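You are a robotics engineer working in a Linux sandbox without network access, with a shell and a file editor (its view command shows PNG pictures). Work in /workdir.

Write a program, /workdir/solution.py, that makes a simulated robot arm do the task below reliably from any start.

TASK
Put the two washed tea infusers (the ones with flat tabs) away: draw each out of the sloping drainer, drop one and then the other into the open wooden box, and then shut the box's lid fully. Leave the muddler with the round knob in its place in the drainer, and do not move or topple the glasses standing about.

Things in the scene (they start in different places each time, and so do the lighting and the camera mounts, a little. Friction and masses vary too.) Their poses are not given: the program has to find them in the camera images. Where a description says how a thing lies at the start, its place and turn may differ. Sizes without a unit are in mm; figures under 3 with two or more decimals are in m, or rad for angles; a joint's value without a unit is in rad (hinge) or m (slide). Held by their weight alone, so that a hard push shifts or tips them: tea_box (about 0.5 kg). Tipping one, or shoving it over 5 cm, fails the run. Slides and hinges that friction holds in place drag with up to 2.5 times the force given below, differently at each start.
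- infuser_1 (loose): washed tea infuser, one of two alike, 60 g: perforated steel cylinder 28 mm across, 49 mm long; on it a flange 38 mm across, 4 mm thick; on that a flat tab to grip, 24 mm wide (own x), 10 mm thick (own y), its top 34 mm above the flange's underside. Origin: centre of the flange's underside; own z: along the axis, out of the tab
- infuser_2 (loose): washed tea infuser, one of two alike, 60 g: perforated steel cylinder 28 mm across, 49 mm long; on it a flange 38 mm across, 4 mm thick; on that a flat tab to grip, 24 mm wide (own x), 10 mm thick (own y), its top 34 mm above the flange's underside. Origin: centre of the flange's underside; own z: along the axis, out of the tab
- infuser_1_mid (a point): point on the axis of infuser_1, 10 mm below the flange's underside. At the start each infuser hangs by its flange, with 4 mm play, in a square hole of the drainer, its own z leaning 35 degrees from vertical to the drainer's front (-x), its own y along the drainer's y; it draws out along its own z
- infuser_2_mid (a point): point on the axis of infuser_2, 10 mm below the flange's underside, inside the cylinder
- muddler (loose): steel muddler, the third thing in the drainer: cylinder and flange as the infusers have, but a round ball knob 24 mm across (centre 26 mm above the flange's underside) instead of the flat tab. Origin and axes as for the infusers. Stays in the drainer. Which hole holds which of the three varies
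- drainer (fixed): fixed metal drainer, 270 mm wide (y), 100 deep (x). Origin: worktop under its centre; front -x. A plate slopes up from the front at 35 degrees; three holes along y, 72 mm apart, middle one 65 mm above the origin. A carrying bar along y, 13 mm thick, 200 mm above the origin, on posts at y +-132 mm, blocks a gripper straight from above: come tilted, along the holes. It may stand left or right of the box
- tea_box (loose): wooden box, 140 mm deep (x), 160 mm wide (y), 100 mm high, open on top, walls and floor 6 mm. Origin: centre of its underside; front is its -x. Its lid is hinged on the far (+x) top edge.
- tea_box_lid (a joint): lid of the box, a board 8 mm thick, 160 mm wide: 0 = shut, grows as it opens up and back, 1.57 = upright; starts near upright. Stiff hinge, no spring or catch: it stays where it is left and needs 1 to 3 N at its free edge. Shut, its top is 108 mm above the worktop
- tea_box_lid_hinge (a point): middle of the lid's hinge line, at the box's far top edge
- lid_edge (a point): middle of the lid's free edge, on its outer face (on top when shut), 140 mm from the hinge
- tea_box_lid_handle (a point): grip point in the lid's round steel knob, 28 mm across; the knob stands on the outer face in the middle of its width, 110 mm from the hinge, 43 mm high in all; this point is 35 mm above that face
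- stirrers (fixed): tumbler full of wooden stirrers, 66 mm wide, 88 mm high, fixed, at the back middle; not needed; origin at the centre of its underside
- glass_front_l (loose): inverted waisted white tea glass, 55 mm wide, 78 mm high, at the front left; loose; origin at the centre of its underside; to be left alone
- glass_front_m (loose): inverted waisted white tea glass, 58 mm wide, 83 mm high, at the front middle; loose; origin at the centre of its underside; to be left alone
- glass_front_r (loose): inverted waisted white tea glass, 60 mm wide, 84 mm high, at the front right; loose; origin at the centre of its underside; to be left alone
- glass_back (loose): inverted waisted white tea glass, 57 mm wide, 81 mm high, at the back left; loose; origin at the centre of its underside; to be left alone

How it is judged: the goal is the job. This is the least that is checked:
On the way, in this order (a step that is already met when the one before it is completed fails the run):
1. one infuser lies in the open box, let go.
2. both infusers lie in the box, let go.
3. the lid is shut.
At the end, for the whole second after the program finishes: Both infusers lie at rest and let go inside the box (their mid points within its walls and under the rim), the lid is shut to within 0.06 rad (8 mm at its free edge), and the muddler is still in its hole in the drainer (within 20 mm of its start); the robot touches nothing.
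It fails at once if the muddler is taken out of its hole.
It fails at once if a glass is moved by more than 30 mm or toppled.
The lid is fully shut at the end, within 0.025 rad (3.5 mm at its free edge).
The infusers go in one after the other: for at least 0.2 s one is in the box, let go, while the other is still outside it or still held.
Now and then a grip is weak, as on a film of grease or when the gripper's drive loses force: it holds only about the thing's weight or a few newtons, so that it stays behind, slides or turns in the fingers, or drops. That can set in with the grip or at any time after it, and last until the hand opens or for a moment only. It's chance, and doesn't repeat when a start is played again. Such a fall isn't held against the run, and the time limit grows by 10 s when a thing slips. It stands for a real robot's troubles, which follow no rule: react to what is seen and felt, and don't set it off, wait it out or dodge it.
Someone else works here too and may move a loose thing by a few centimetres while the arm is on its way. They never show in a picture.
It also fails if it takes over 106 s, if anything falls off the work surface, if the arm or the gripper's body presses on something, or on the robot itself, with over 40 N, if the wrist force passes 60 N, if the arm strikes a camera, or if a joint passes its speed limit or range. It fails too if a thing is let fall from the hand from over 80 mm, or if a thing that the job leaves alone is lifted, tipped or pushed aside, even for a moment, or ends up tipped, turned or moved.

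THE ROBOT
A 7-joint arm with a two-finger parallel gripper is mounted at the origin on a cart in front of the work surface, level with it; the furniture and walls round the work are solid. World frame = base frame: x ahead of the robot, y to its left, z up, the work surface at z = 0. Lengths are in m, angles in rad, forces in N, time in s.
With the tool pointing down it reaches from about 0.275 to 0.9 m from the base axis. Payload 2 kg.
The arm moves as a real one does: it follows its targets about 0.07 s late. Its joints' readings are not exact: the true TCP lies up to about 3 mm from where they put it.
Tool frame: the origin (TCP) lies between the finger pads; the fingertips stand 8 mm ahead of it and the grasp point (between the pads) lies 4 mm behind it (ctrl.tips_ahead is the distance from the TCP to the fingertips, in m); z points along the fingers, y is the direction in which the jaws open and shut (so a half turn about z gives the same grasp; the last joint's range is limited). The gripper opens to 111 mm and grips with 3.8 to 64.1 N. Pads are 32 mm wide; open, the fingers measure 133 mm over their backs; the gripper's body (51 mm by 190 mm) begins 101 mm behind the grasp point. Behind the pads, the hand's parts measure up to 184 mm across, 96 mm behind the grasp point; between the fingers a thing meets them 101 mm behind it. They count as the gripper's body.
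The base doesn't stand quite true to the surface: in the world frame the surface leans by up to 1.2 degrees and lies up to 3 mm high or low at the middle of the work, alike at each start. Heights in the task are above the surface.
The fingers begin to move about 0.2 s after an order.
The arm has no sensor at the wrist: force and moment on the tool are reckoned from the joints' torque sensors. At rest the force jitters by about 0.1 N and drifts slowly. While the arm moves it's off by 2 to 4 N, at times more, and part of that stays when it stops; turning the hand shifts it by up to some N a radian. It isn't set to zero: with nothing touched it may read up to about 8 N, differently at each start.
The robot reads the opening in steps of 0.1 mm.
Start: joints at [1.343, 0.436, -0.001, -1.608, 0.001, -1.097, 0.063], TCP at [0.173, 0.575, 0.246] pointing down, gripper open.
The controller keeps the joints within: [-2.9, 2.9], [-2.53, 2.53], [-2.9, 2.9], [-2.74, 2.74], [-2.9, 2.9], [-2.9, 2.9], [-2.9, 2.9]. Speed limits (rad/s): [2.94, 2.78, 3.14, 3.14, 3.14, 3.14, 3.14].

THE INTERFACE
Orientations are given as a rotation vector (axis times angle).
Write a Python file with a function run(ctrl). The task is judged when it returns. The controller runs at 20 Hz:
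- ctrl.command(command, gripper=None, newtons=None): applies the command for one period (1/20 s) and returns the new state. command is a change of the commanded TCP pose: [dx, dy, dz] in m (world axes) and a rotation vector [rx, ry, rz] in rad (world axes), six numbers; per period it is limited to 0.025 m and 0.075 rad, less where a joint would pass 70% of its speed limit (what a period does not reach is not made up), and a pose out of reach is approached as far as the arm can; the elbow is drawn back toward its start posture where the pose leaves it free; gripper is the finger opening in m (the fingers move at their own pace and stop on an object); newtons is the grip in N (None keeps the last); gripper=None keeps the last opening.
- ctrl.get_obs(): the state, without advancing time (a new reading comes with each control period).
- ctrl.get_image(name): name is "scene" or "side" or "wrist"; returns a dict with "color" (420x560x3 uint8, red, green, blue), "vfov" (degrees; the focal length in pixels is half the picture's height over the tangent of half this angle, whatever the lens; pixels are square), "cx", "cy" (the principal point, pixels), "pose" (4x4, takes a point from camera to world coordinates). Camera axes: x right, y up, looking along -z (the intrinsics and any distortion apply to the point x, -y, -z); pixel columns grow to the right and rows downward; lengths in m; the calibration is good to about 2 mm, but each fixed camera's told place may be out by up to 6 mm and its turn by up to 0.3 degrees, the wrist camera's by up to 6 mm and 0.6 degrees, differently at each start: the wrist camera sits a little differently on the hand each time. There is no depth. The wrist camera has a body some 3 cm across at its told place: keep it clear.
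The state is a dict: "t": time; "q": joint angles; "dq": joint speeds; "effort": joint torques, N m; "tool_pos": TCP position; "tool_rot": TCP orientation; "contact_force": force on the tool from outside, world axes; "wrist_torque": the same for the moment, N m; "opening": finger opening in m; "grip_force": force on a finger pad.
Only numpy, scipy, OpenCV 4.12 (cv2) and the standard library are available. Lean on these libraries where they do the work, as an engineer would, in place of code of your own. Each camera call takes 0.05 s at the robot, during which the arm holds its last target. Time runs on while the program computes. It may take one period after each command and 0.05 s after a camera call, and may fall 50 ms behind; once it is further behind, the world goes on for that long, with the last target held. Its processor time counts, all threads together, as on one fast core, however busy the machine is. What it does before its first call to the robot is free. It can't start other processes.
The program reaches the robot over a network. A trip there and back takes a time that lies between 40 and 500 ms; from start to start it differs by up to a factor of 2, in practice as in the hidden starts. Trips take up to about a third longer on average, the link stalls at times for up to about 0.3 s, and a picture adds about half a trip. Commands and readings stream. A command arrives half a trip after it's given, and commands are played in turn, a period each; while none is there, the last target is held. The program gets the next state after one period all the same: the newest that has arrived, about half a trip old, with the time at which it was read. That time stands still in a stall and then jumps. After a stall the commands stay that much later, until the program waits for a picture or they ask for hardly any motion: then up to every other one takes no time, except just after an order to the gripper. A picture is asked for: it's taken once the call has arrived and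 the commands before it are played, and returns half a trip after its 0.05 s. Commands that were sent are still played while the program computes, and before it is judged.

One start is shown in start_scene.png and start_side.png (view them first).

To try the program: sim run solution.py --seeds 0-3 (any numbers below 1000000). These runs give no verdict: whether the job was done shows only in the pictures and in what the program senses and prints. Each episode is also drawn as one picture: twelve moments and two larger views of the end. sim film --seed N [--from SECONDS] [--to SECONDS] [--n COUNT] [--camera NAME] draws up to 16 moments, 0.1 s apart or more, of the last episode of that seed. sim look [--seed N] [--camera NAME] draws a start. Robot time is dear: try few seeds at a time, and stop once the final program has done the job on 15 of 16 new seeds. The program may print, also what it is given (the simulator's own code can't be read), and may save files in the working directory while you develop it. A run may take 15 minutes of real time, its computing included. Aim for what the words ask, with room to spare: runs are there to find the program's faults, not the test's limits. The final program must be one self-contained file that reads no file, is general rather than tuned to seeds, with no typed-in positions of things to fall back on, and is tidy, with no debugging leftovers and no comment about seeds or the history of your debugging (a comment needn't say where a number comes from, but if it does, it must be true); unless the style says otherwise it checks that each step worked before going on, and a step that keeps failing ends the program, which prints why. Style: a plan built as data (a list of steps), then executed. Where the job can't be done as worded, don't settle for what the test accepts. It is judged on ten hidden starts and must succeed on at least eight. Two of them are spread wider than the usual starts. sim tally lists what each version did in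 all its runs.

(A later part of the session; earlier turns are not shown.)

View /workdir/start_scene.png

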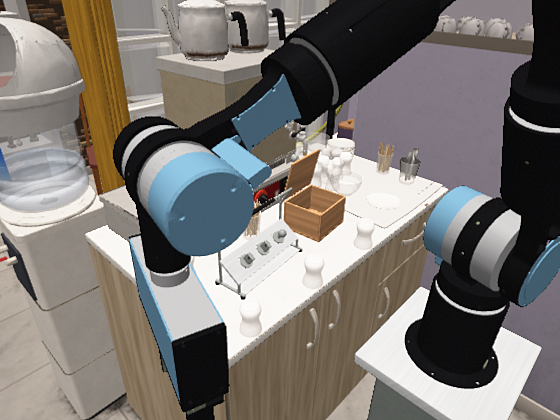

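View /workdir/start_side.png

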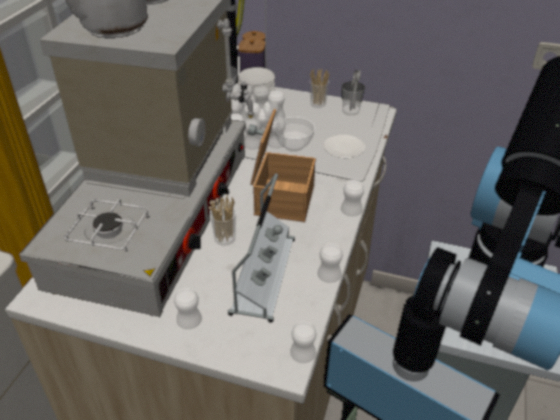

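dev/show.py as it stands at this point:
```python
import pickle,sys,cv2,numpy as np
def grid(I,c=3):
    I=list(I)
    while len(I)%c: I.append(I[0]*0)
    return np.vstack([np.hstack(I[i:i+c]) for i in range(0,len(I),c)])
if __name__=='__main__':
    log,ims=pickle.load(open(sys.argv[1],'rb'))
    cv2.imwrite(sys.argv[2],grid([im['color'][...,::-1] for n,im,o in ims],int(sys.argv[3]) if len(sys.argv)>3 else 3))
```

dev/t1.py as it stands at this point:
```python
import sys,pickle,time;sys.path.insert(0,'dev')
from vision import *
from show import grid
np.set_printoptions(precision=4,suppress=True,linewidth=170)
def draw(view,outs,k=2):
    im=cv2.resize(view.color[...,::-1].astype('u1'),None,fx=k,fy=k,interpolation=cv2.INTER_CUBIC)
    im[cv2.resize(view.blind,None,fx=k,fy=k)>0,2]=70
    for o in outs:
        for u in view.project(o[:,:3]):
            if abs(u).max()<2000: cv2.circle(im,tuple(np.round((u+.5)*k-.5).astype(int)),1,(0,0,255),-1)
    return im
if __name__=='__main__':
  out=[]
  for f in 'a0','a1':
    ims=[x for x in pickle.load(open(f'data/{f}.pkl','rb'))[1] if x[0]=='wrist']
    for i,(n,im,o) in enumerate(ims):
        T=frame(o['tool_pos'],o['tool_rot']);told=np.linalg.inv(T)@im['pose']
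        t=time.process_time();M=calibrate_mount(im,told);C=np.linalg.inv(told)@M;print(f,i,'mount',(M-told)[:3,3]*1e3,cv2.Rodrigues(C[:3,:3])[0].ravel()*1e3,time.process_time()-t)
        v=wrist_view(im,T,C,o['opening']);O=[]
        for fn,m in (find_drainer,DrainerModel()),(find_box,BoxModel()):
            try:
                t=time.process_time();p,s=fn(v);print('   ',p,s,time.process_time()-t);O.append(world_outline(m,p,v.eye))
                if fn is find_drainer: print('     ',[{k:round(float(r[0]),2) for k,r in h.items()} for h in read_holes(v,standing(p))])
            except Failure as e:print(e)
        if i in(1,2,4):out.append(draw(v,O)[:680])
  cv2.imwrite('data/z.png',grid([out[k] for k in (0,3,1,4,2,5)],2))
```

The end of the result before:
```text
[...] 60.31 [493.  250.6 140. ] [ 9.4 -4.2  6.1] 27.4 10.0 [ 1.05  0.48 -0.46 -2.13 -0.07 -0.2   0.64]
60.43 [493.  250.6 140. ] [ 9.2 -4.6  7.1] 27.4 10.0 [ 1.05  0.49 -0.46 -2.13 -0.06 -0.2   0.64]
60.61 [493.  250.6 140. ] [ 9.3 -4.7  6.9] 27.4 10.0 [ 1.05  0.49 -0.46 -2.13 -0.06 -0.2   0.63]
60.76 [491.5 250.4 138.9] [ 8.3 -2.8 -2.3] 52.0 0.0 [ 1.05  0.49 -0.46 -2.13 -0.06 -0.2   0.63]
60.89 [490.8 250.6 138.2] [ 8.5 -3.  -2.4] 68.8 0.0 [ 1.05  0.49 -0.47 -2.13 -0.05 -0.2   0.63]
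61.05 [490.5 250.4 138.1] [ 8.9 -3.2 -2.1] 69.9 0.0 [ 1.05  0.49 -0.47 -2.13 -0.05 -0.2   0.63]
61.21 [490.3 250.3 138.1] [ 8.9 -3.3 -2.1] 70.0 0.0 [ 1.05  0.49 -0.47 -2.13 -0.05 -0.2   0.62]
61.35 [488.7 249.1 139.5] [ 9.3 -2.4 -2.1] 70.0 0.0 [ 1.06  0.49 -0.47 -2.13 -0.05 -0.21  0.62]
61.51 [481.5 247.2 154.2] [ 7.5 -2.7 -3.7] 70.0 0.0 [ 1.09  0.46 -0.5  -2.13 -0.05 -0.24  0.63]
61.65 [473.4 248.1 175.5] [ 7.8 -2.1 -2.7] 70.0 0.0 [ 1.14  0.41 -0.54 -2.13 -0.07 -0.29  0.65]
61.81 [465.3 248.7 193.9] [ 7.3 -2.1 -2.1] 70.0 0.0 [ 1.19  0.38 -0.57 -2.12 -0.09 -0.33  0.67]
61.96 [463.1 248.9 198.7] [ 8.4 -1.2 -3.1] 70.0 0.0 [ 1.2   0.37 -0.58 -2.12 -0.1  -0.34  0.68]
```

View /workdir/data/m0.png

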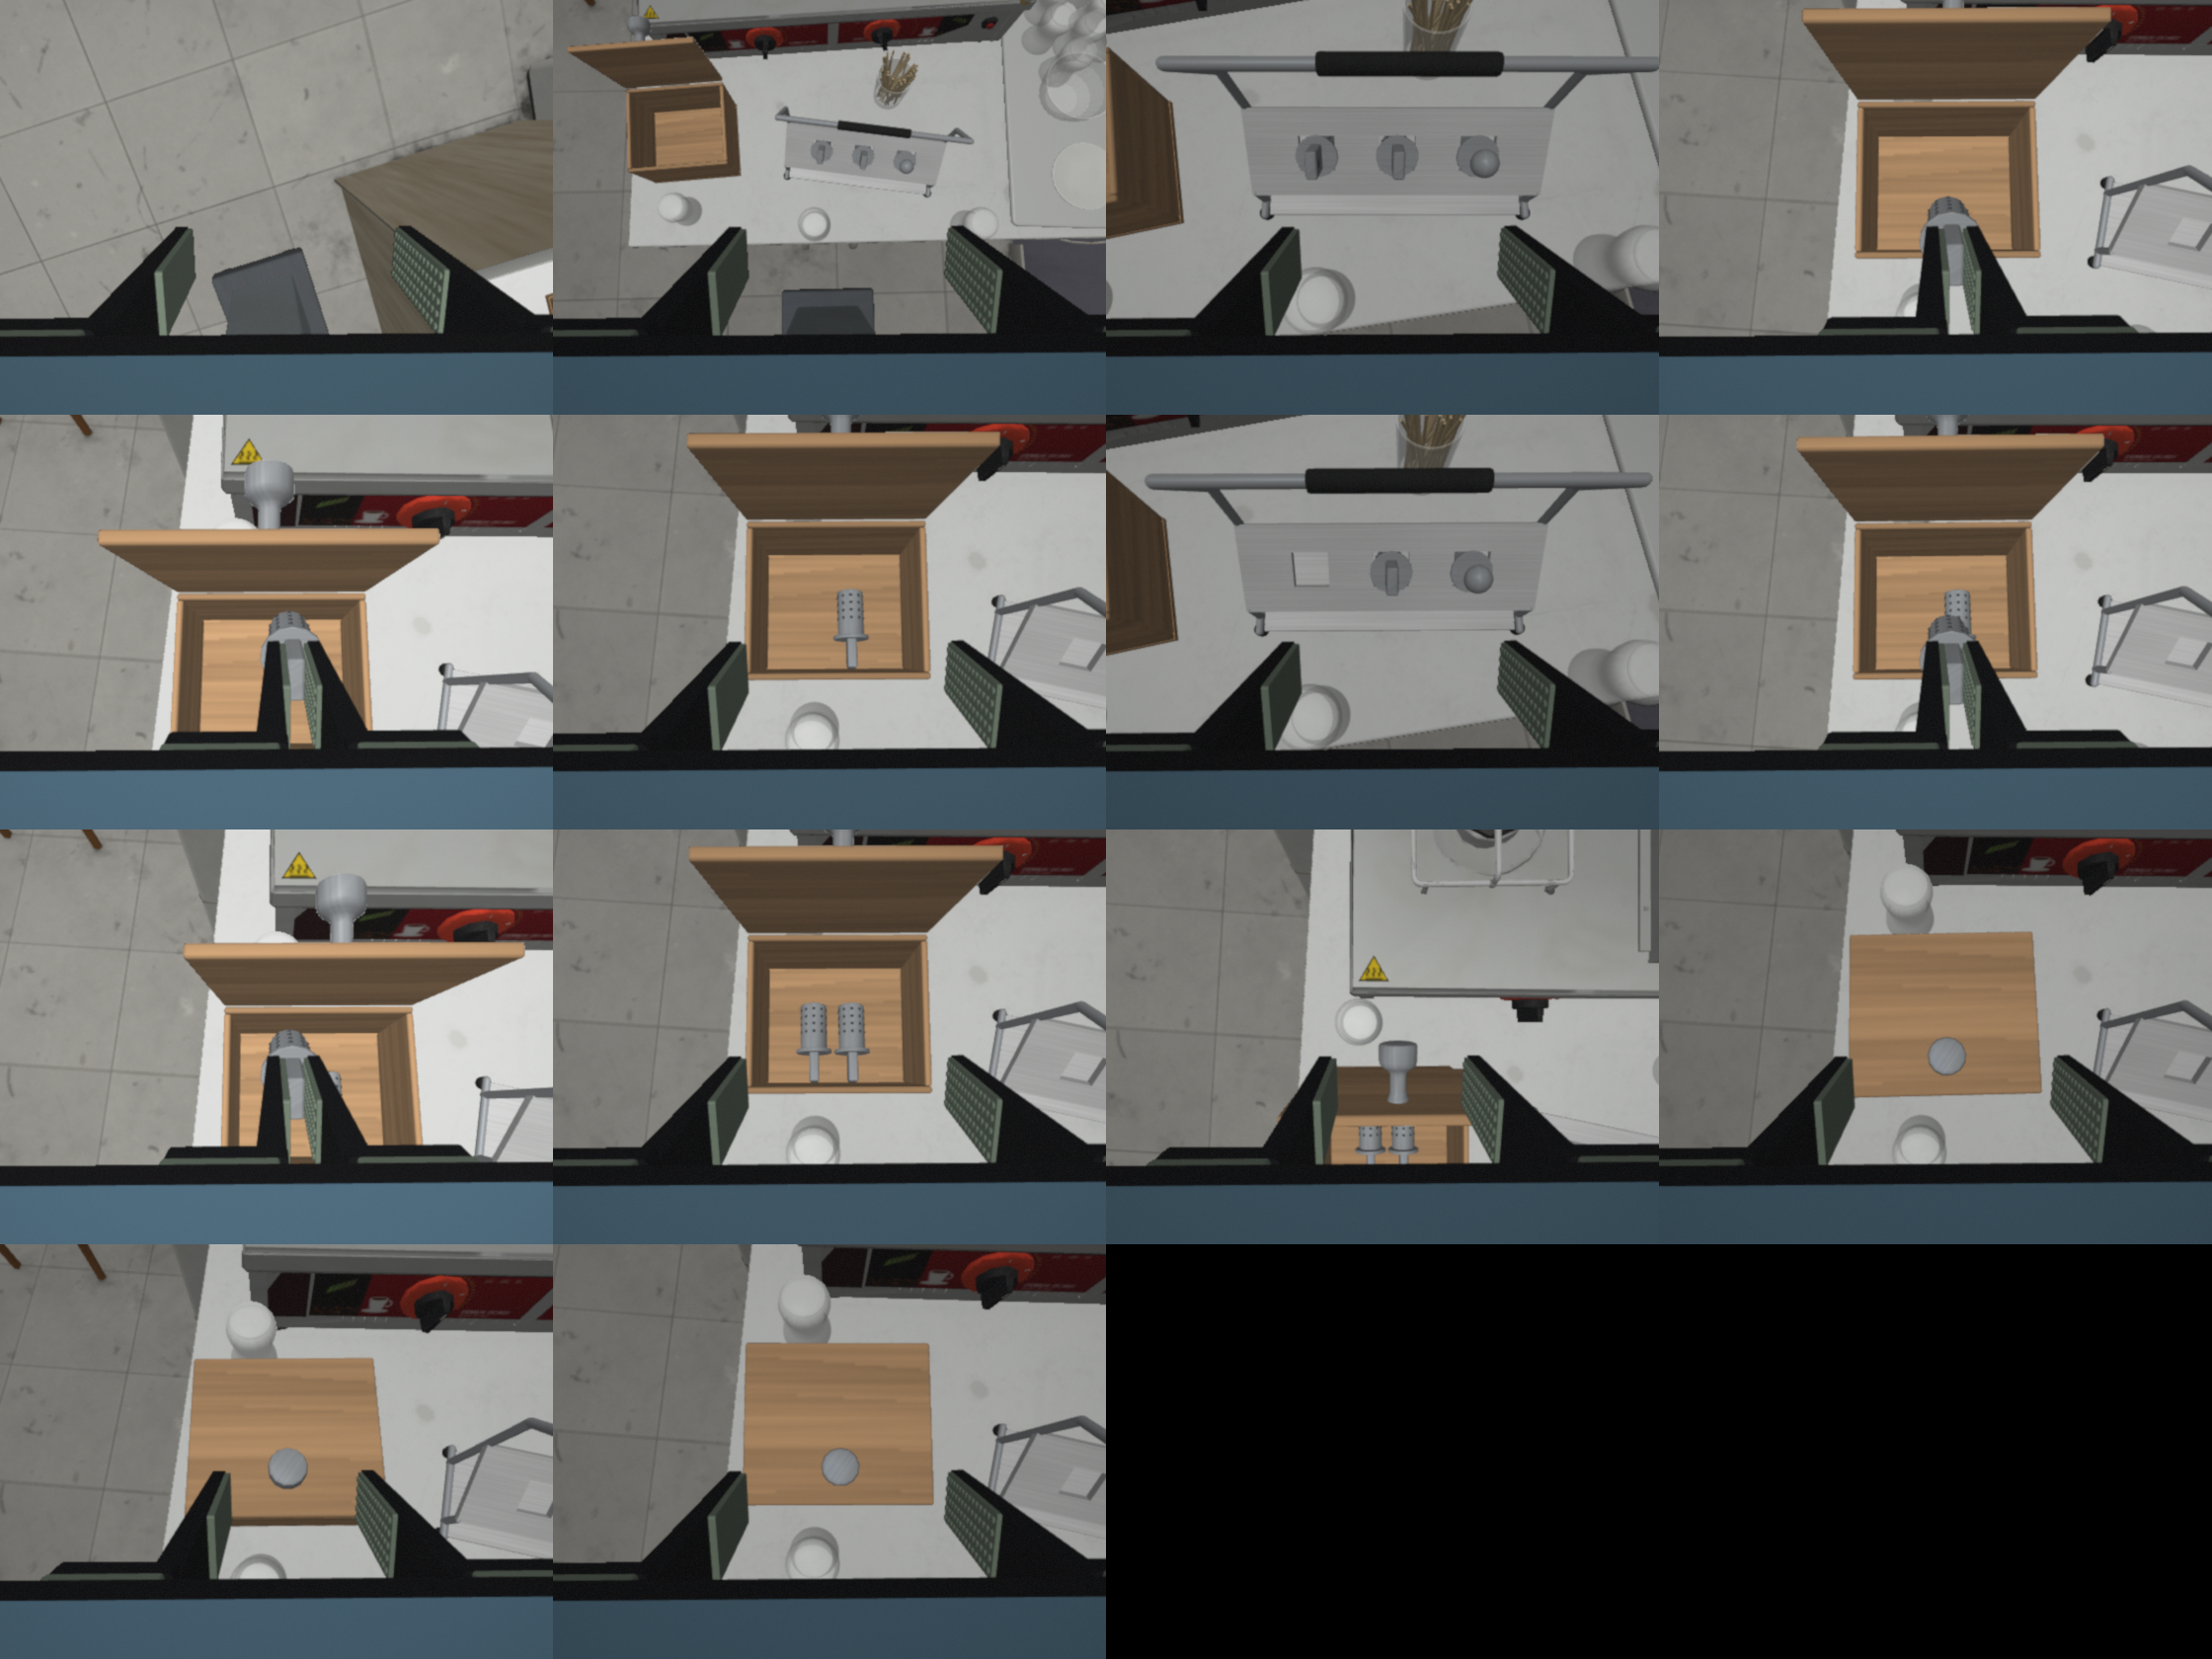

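```bash
cd /workdir; cat > dev/lib.py <<'E'
import sys,pickle,time
exec(open('/workdir/dev/vision.py').read()+open('/workdir/dev/motion.py').read())
from show import grid
np.set_printoptions(precision=4,suppress=True,linewidth=170)
def draw(view,outs,k=2):
    im=cv2.resize(view.color[...,::-1].astype('u1'),None,fx=k,fy=k,interpolation=cv2.INTER_CUBIC)
    for o in outs:
        for u in view.project(o[:,:3]):
            if abs(u).max()<2000: cv2.circle(im,tuple(np.round((u+.5)*k-.5).astype(int)),1,(0,0,255),-1)
    return im
def load(k):
    log,ims=pickle.load(open(f'/workdir/data/r{k}.pkl','rb'));ims=[x for x in ims if x[0]=='wrist']
    class C:
        def get_obs(s):return s.cur[2]
        def get_image(s,n):return s.cur[1]
    c=C();c.cur=ims[0];arm=Arm(c);told=np.linalg.inv(arm.pose)@ims[0][1]['pose'];arm.mount=calibrate_mount(ims[0][1],told);arm.mount_error=np.linalg.inv(told)@arm.mount
    V=[]
    for x in ims:
        c.cur=x;V.append(arm.look(np.linalg.inv(TAB_GRIP) if .006<x[2]['opening']<.014 else None))
    return V
E
cat > dev/t3.py <<'E'
exec(open('dev/lib.py').read())
V=load(0)
d=np.array([0.4901,-0.0568,-0.0013,0.0026,0.0059,-0.1348]);b=np.array([0.5306,0.2541,0.0012,0.0049,0.0207,0.082,1.4577])
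out=[]
for i in 2,6:
    p,s=fit_drainer(V[i],d);H=read_holes(V[i],standing(p))
    O=[world_outline(DrainerModel(),p,V[i].eye)]
    for h in H:
        k=max(h,key=lambda k:h[k][0]);O.append(placed(h[k][1],head_outline(k,unapply(h[k][1],V[i].eye))));print(k,unapply(standing(p)@HOLES[1],h[k][1][:3,3]))
    out.append(draw(V[i],O,3)[:800,:])
cv2.imwrite('data/z.png',grid(out,1))
out=[]
for i,a in (5,1.46),(8,1.46),(11,0),(12,0):
    p=track_box(V[i],np.r_[b[:6],a]);print(p);out.append(draw(V[i],[world_outline(BoxModel(),p,V[i].eye)],3)[:950,450:1450])
cv2.imwrite('data/m.png',grid(out,2))
E
python3 dev/t3.py
```

View /workdir/data/z.png

View /workdir/data/m.png

```text
infuser [-0.0025  0.0724 -0.    ]
infuser [-0.0024 -0.      0.    ]
muddler [-0.0024 -0.0725 -0.    ]
empty [-0.0015  0.0722 -0.    ]
infuser [-0.0029 -0.      0.    ]
muddler [-0.003  -0.0722 -0.    ]
[0.5309 0.254  0.0012 0.0037 0.0197 0.0778 1.4577]
[ 0.5319  0.2532 -0.0019  0.0066  0.0234  0.0803  1.4571]
[ 0.5279  0.2546 -0.0006  0.0051  0.0216  0.0978  0.0203]
[ 0.5292  0.2541 -0.0017  0.0034  0.0224  0.0964  0.0271]
```

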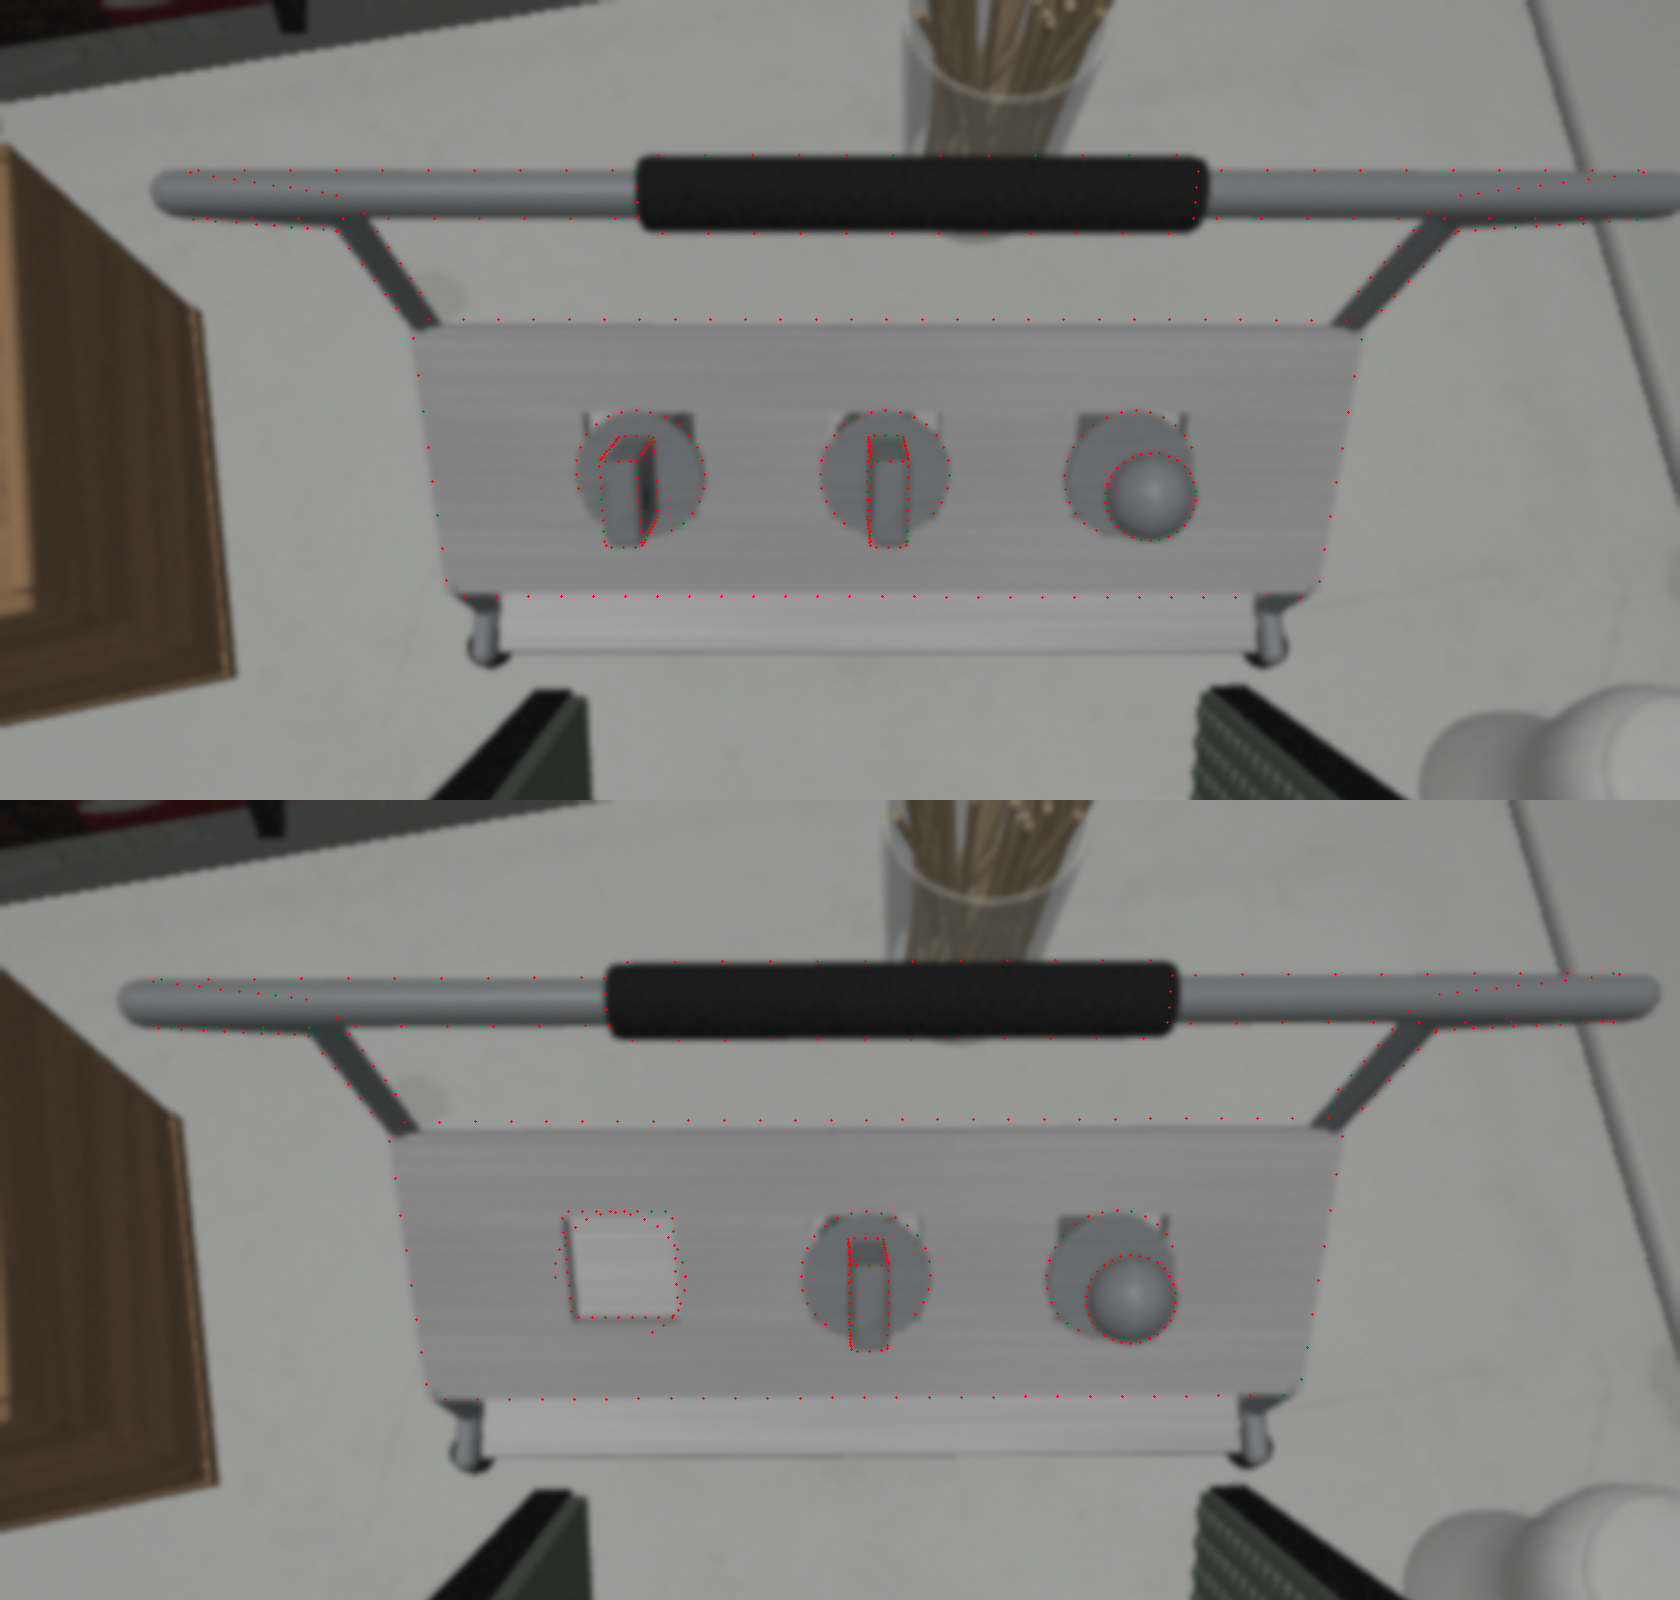

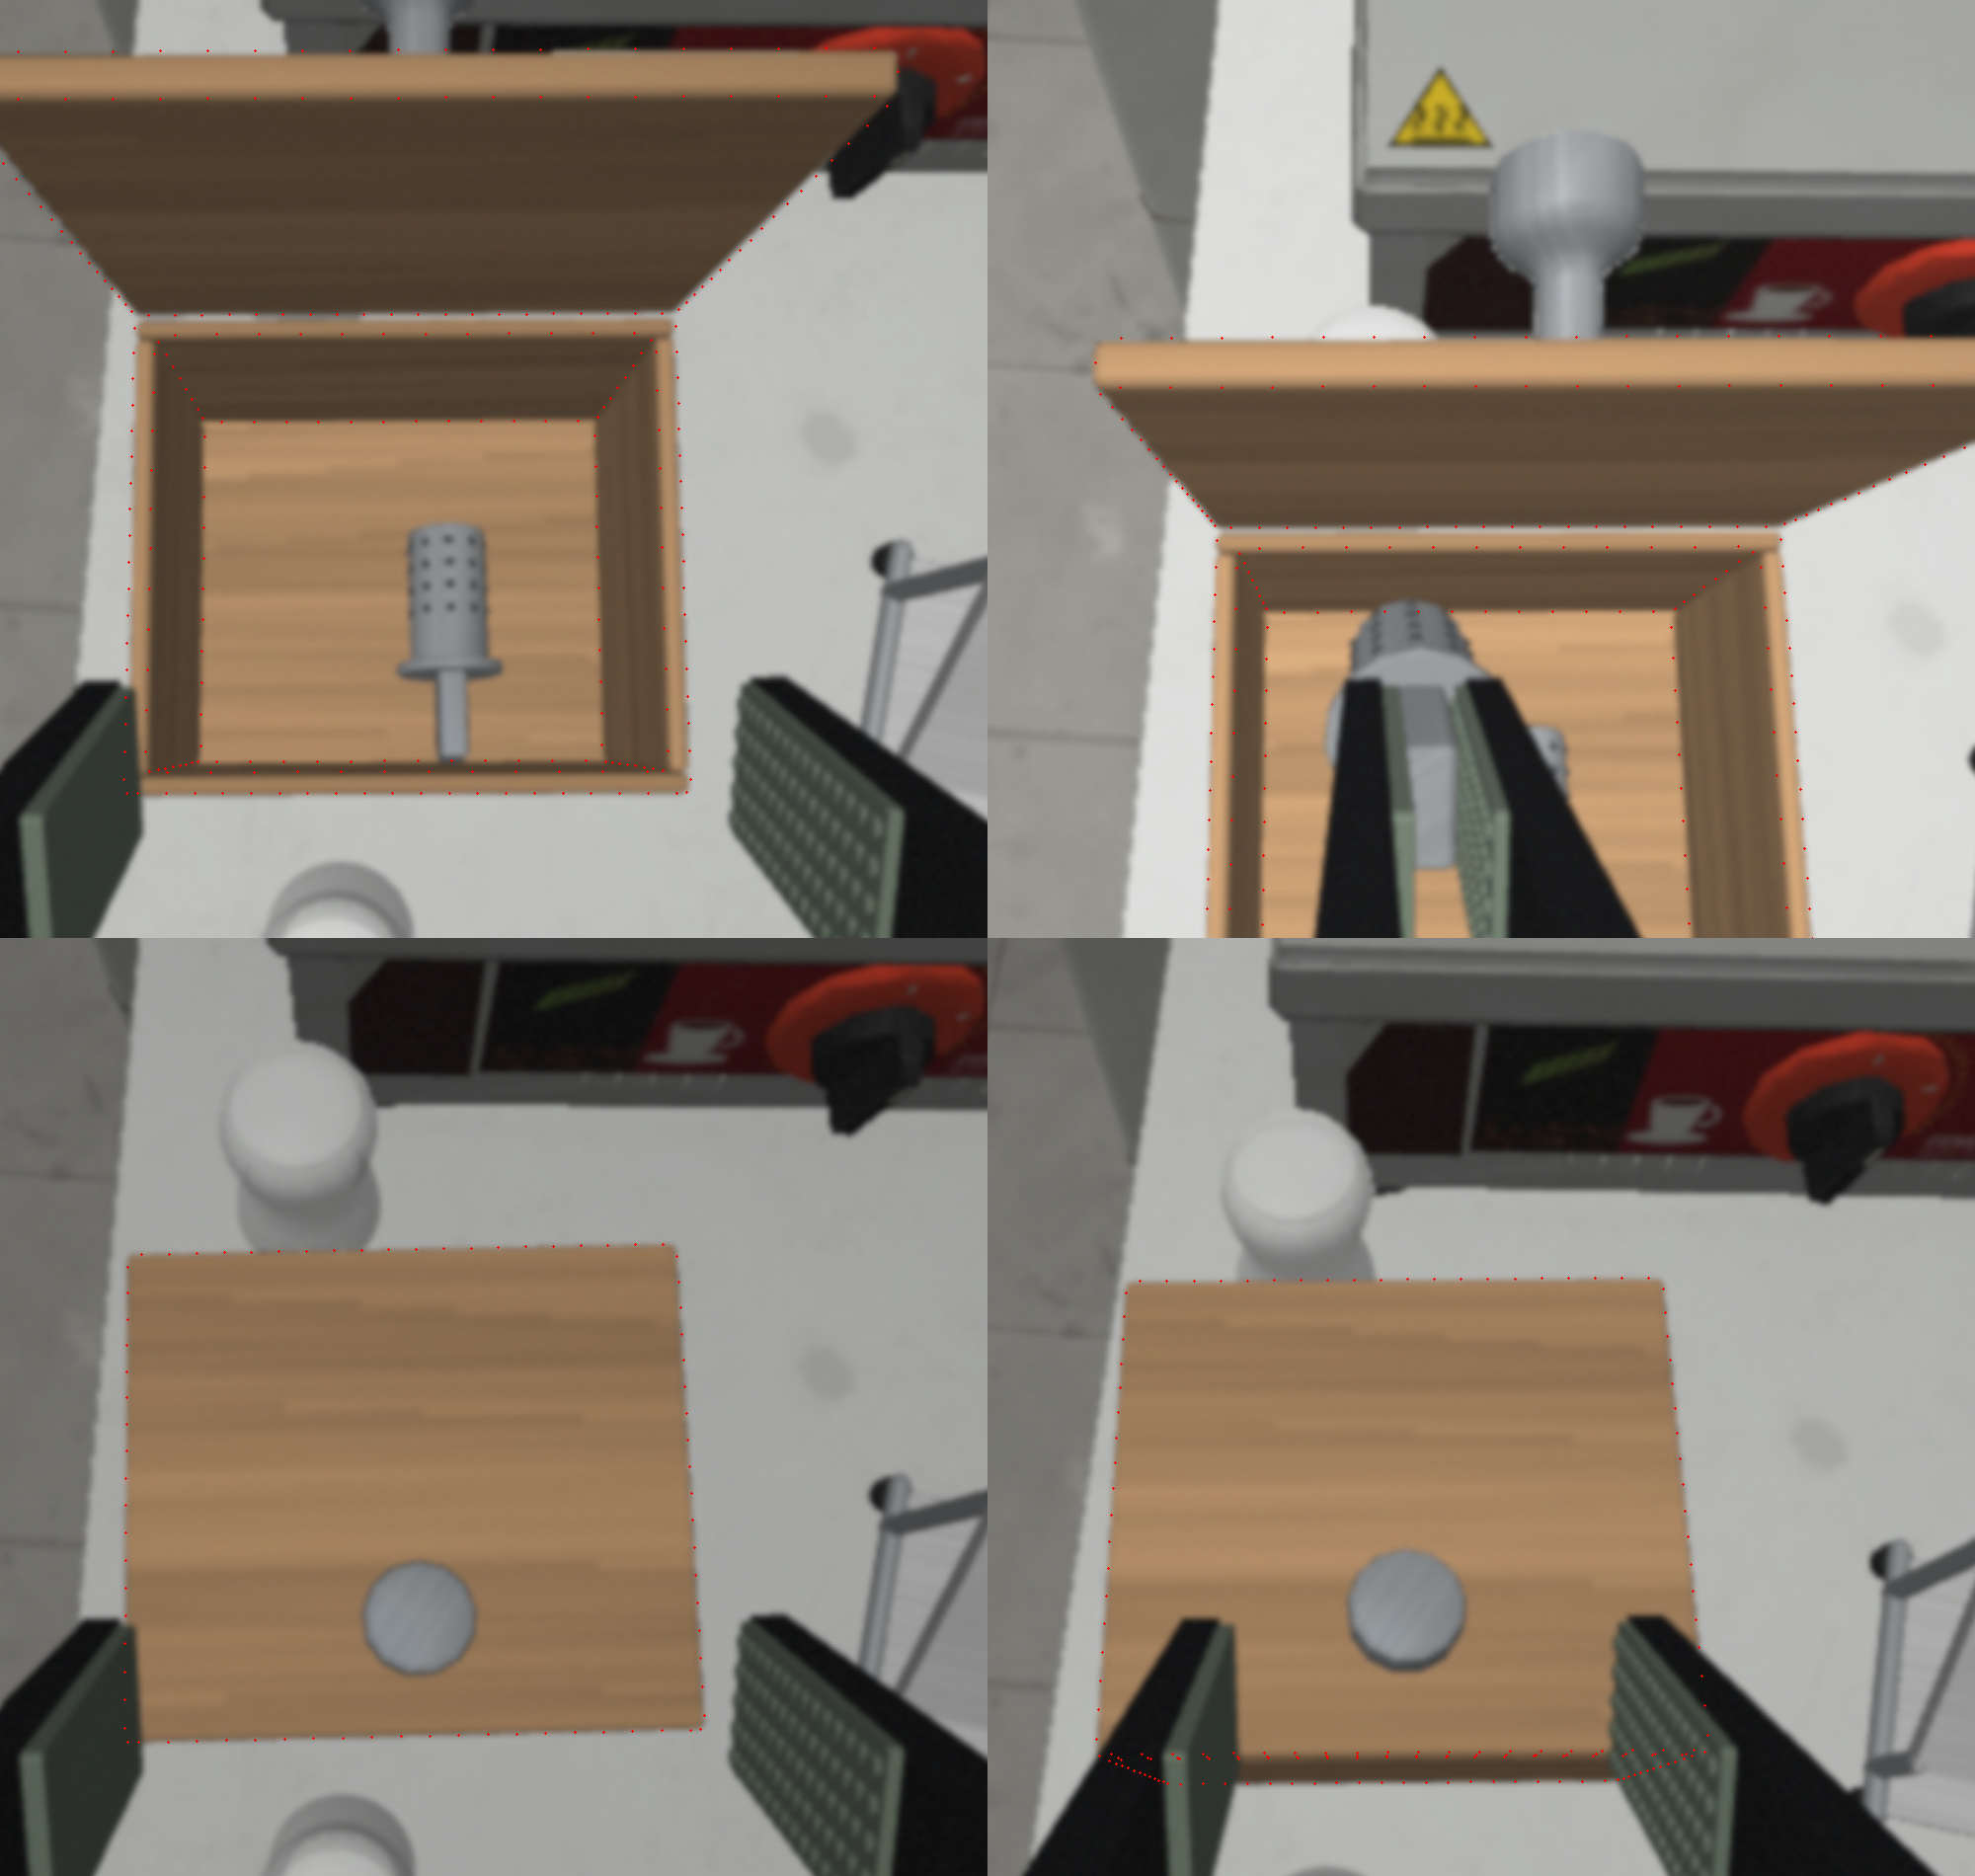

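```bash
cd /workdir; cat > dev/t4.py <<'E'
exec(open('dev/lib.py').read())
V=load(0)
b=np.array([0.5306,0.2541,0.0012,0.0049,0.0207,0.082,1.4577])
idx=[1,3,4,5,7,8,9,10,13];P=[track_box(V[i],np.r_[b[:6],0 if i==13 else b[6]]) for i in idx]
g=np.zeros(8)
def pts(p,g,body,lid):
    B=body.copy();L=lid.copy()
    B[:,0]+=g[0]*np.sign(B[:,0])*(abs(B[:,0])>.0699);B[:,1]+=g[1]*np.sign(B[:,1])*(abs(B[:,1])>.0799)
    L[:,0]+=g[2]*(lid[:,0]<-.1399)+g[3]*(lid[:,0]>-1e-4);L[:,2]+=g[4]*(lid[:,2]<1e-4)+g[5]*(lid[:,2]>.0079);L[:,1]+=g[6]*np.sign(L[:,1])*(abs(L[:,1])>.0799)
    B[:,0]+=g[7]*np.sign(B[:,0])*(abs(abs(body[:,0])-.064)<1e-5);B[:,1]+=g[7]*np.sign(B[:,1])*(abs(abs(body[:,1])-.074)<1e-5)
    F=BoxModel().frames(p);return np.vstack([apply(F[0],B),apply(F[1],L)])
for reach in 3,2,1.5,1.5:
    M=[]
    for i,p in zip(idx,P):
        v=V[i];body,lid=BoxModel()(p,v.eye);o=world_outline(BoxModel(),p,v.eye);o[:,:3]=pts(p,g,body[:,:3],lid[:,:3]);f,a,c=v.edges_near(o,reach)
        M.append((v,body[:,:3],lid[:,:3],f,a,edge_weight(c)*v.sees(f)))
    def res(x):
        Q=x[8:].reshape(-1,7)
        return np.concatenate([((v.project(pts(q,x[:8],B,L))-f)*a).sum(1)*w for q,(v,B,L,f,a,w) in zip(Q,M)]+[x[:8]/.003,(Q[:,2:5]-[.001,.008,.014]).ravel()/np.tile([.003,.006,.006],len(Q))])
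    r=least_squares(res,np.r_[g,np.ravel(P)],loss='cauchy',f_scale=.5,x_scale=1e-3);g=r.x[:8];P=r.x[8:].reshape(-1,7);print(g*1e3)
print(P)
E
python3 dev/t4.py
```

```text
[ 0.8335 -0.1359  0.1336 -0.734   0.8147  0.3173 -0.4798  0.5823]
[ 0.8043 -0.177   0.1755 -0.8732  0.7608  0.2696 -0.5474  0.5605]
[ 0.8362 -0.1419 -0.1444 -1.2919  0.6827  0.1762 -0.6262  0.5792]
[ 0.8095 -0.1712 -0.0972 -1.2469  0.68    0.1685 -0.6517  0.55  ]
[[ 0.5288  0.2578 -0.0013  0.0136  0.0145  0.0869  1.465 ]
 [ 0.5313  0.2546 -0.0007  0.0101  0.0145  0.0826  1.4655]
 [ 0.531   0.2533 -0.001   0.0082  0.0185  0.0819  1.4619]
 [ 0.531   0.2542 -0.0006  0.0087  0.0169  0.0807  1.4637]
 [ 0.5311  0.2545 -0.0006  0.0098  0.0154  0.0821  1.465 ]
 [ 0.5315  0.2532 -0.0016  0.0058  0.0154  0.08    1.4663]
 [ 0.531   0.2541 -0.0008  0.0097  0.0173  0.0826  1.464 ]
 [ 0.5333  0.2538  0.0007  0.0075  0.0138  0.0772  1.4529]
 [ 0.5305  0.2562  0.001   0.0079  0.014   0.0946  0.0063]]
```

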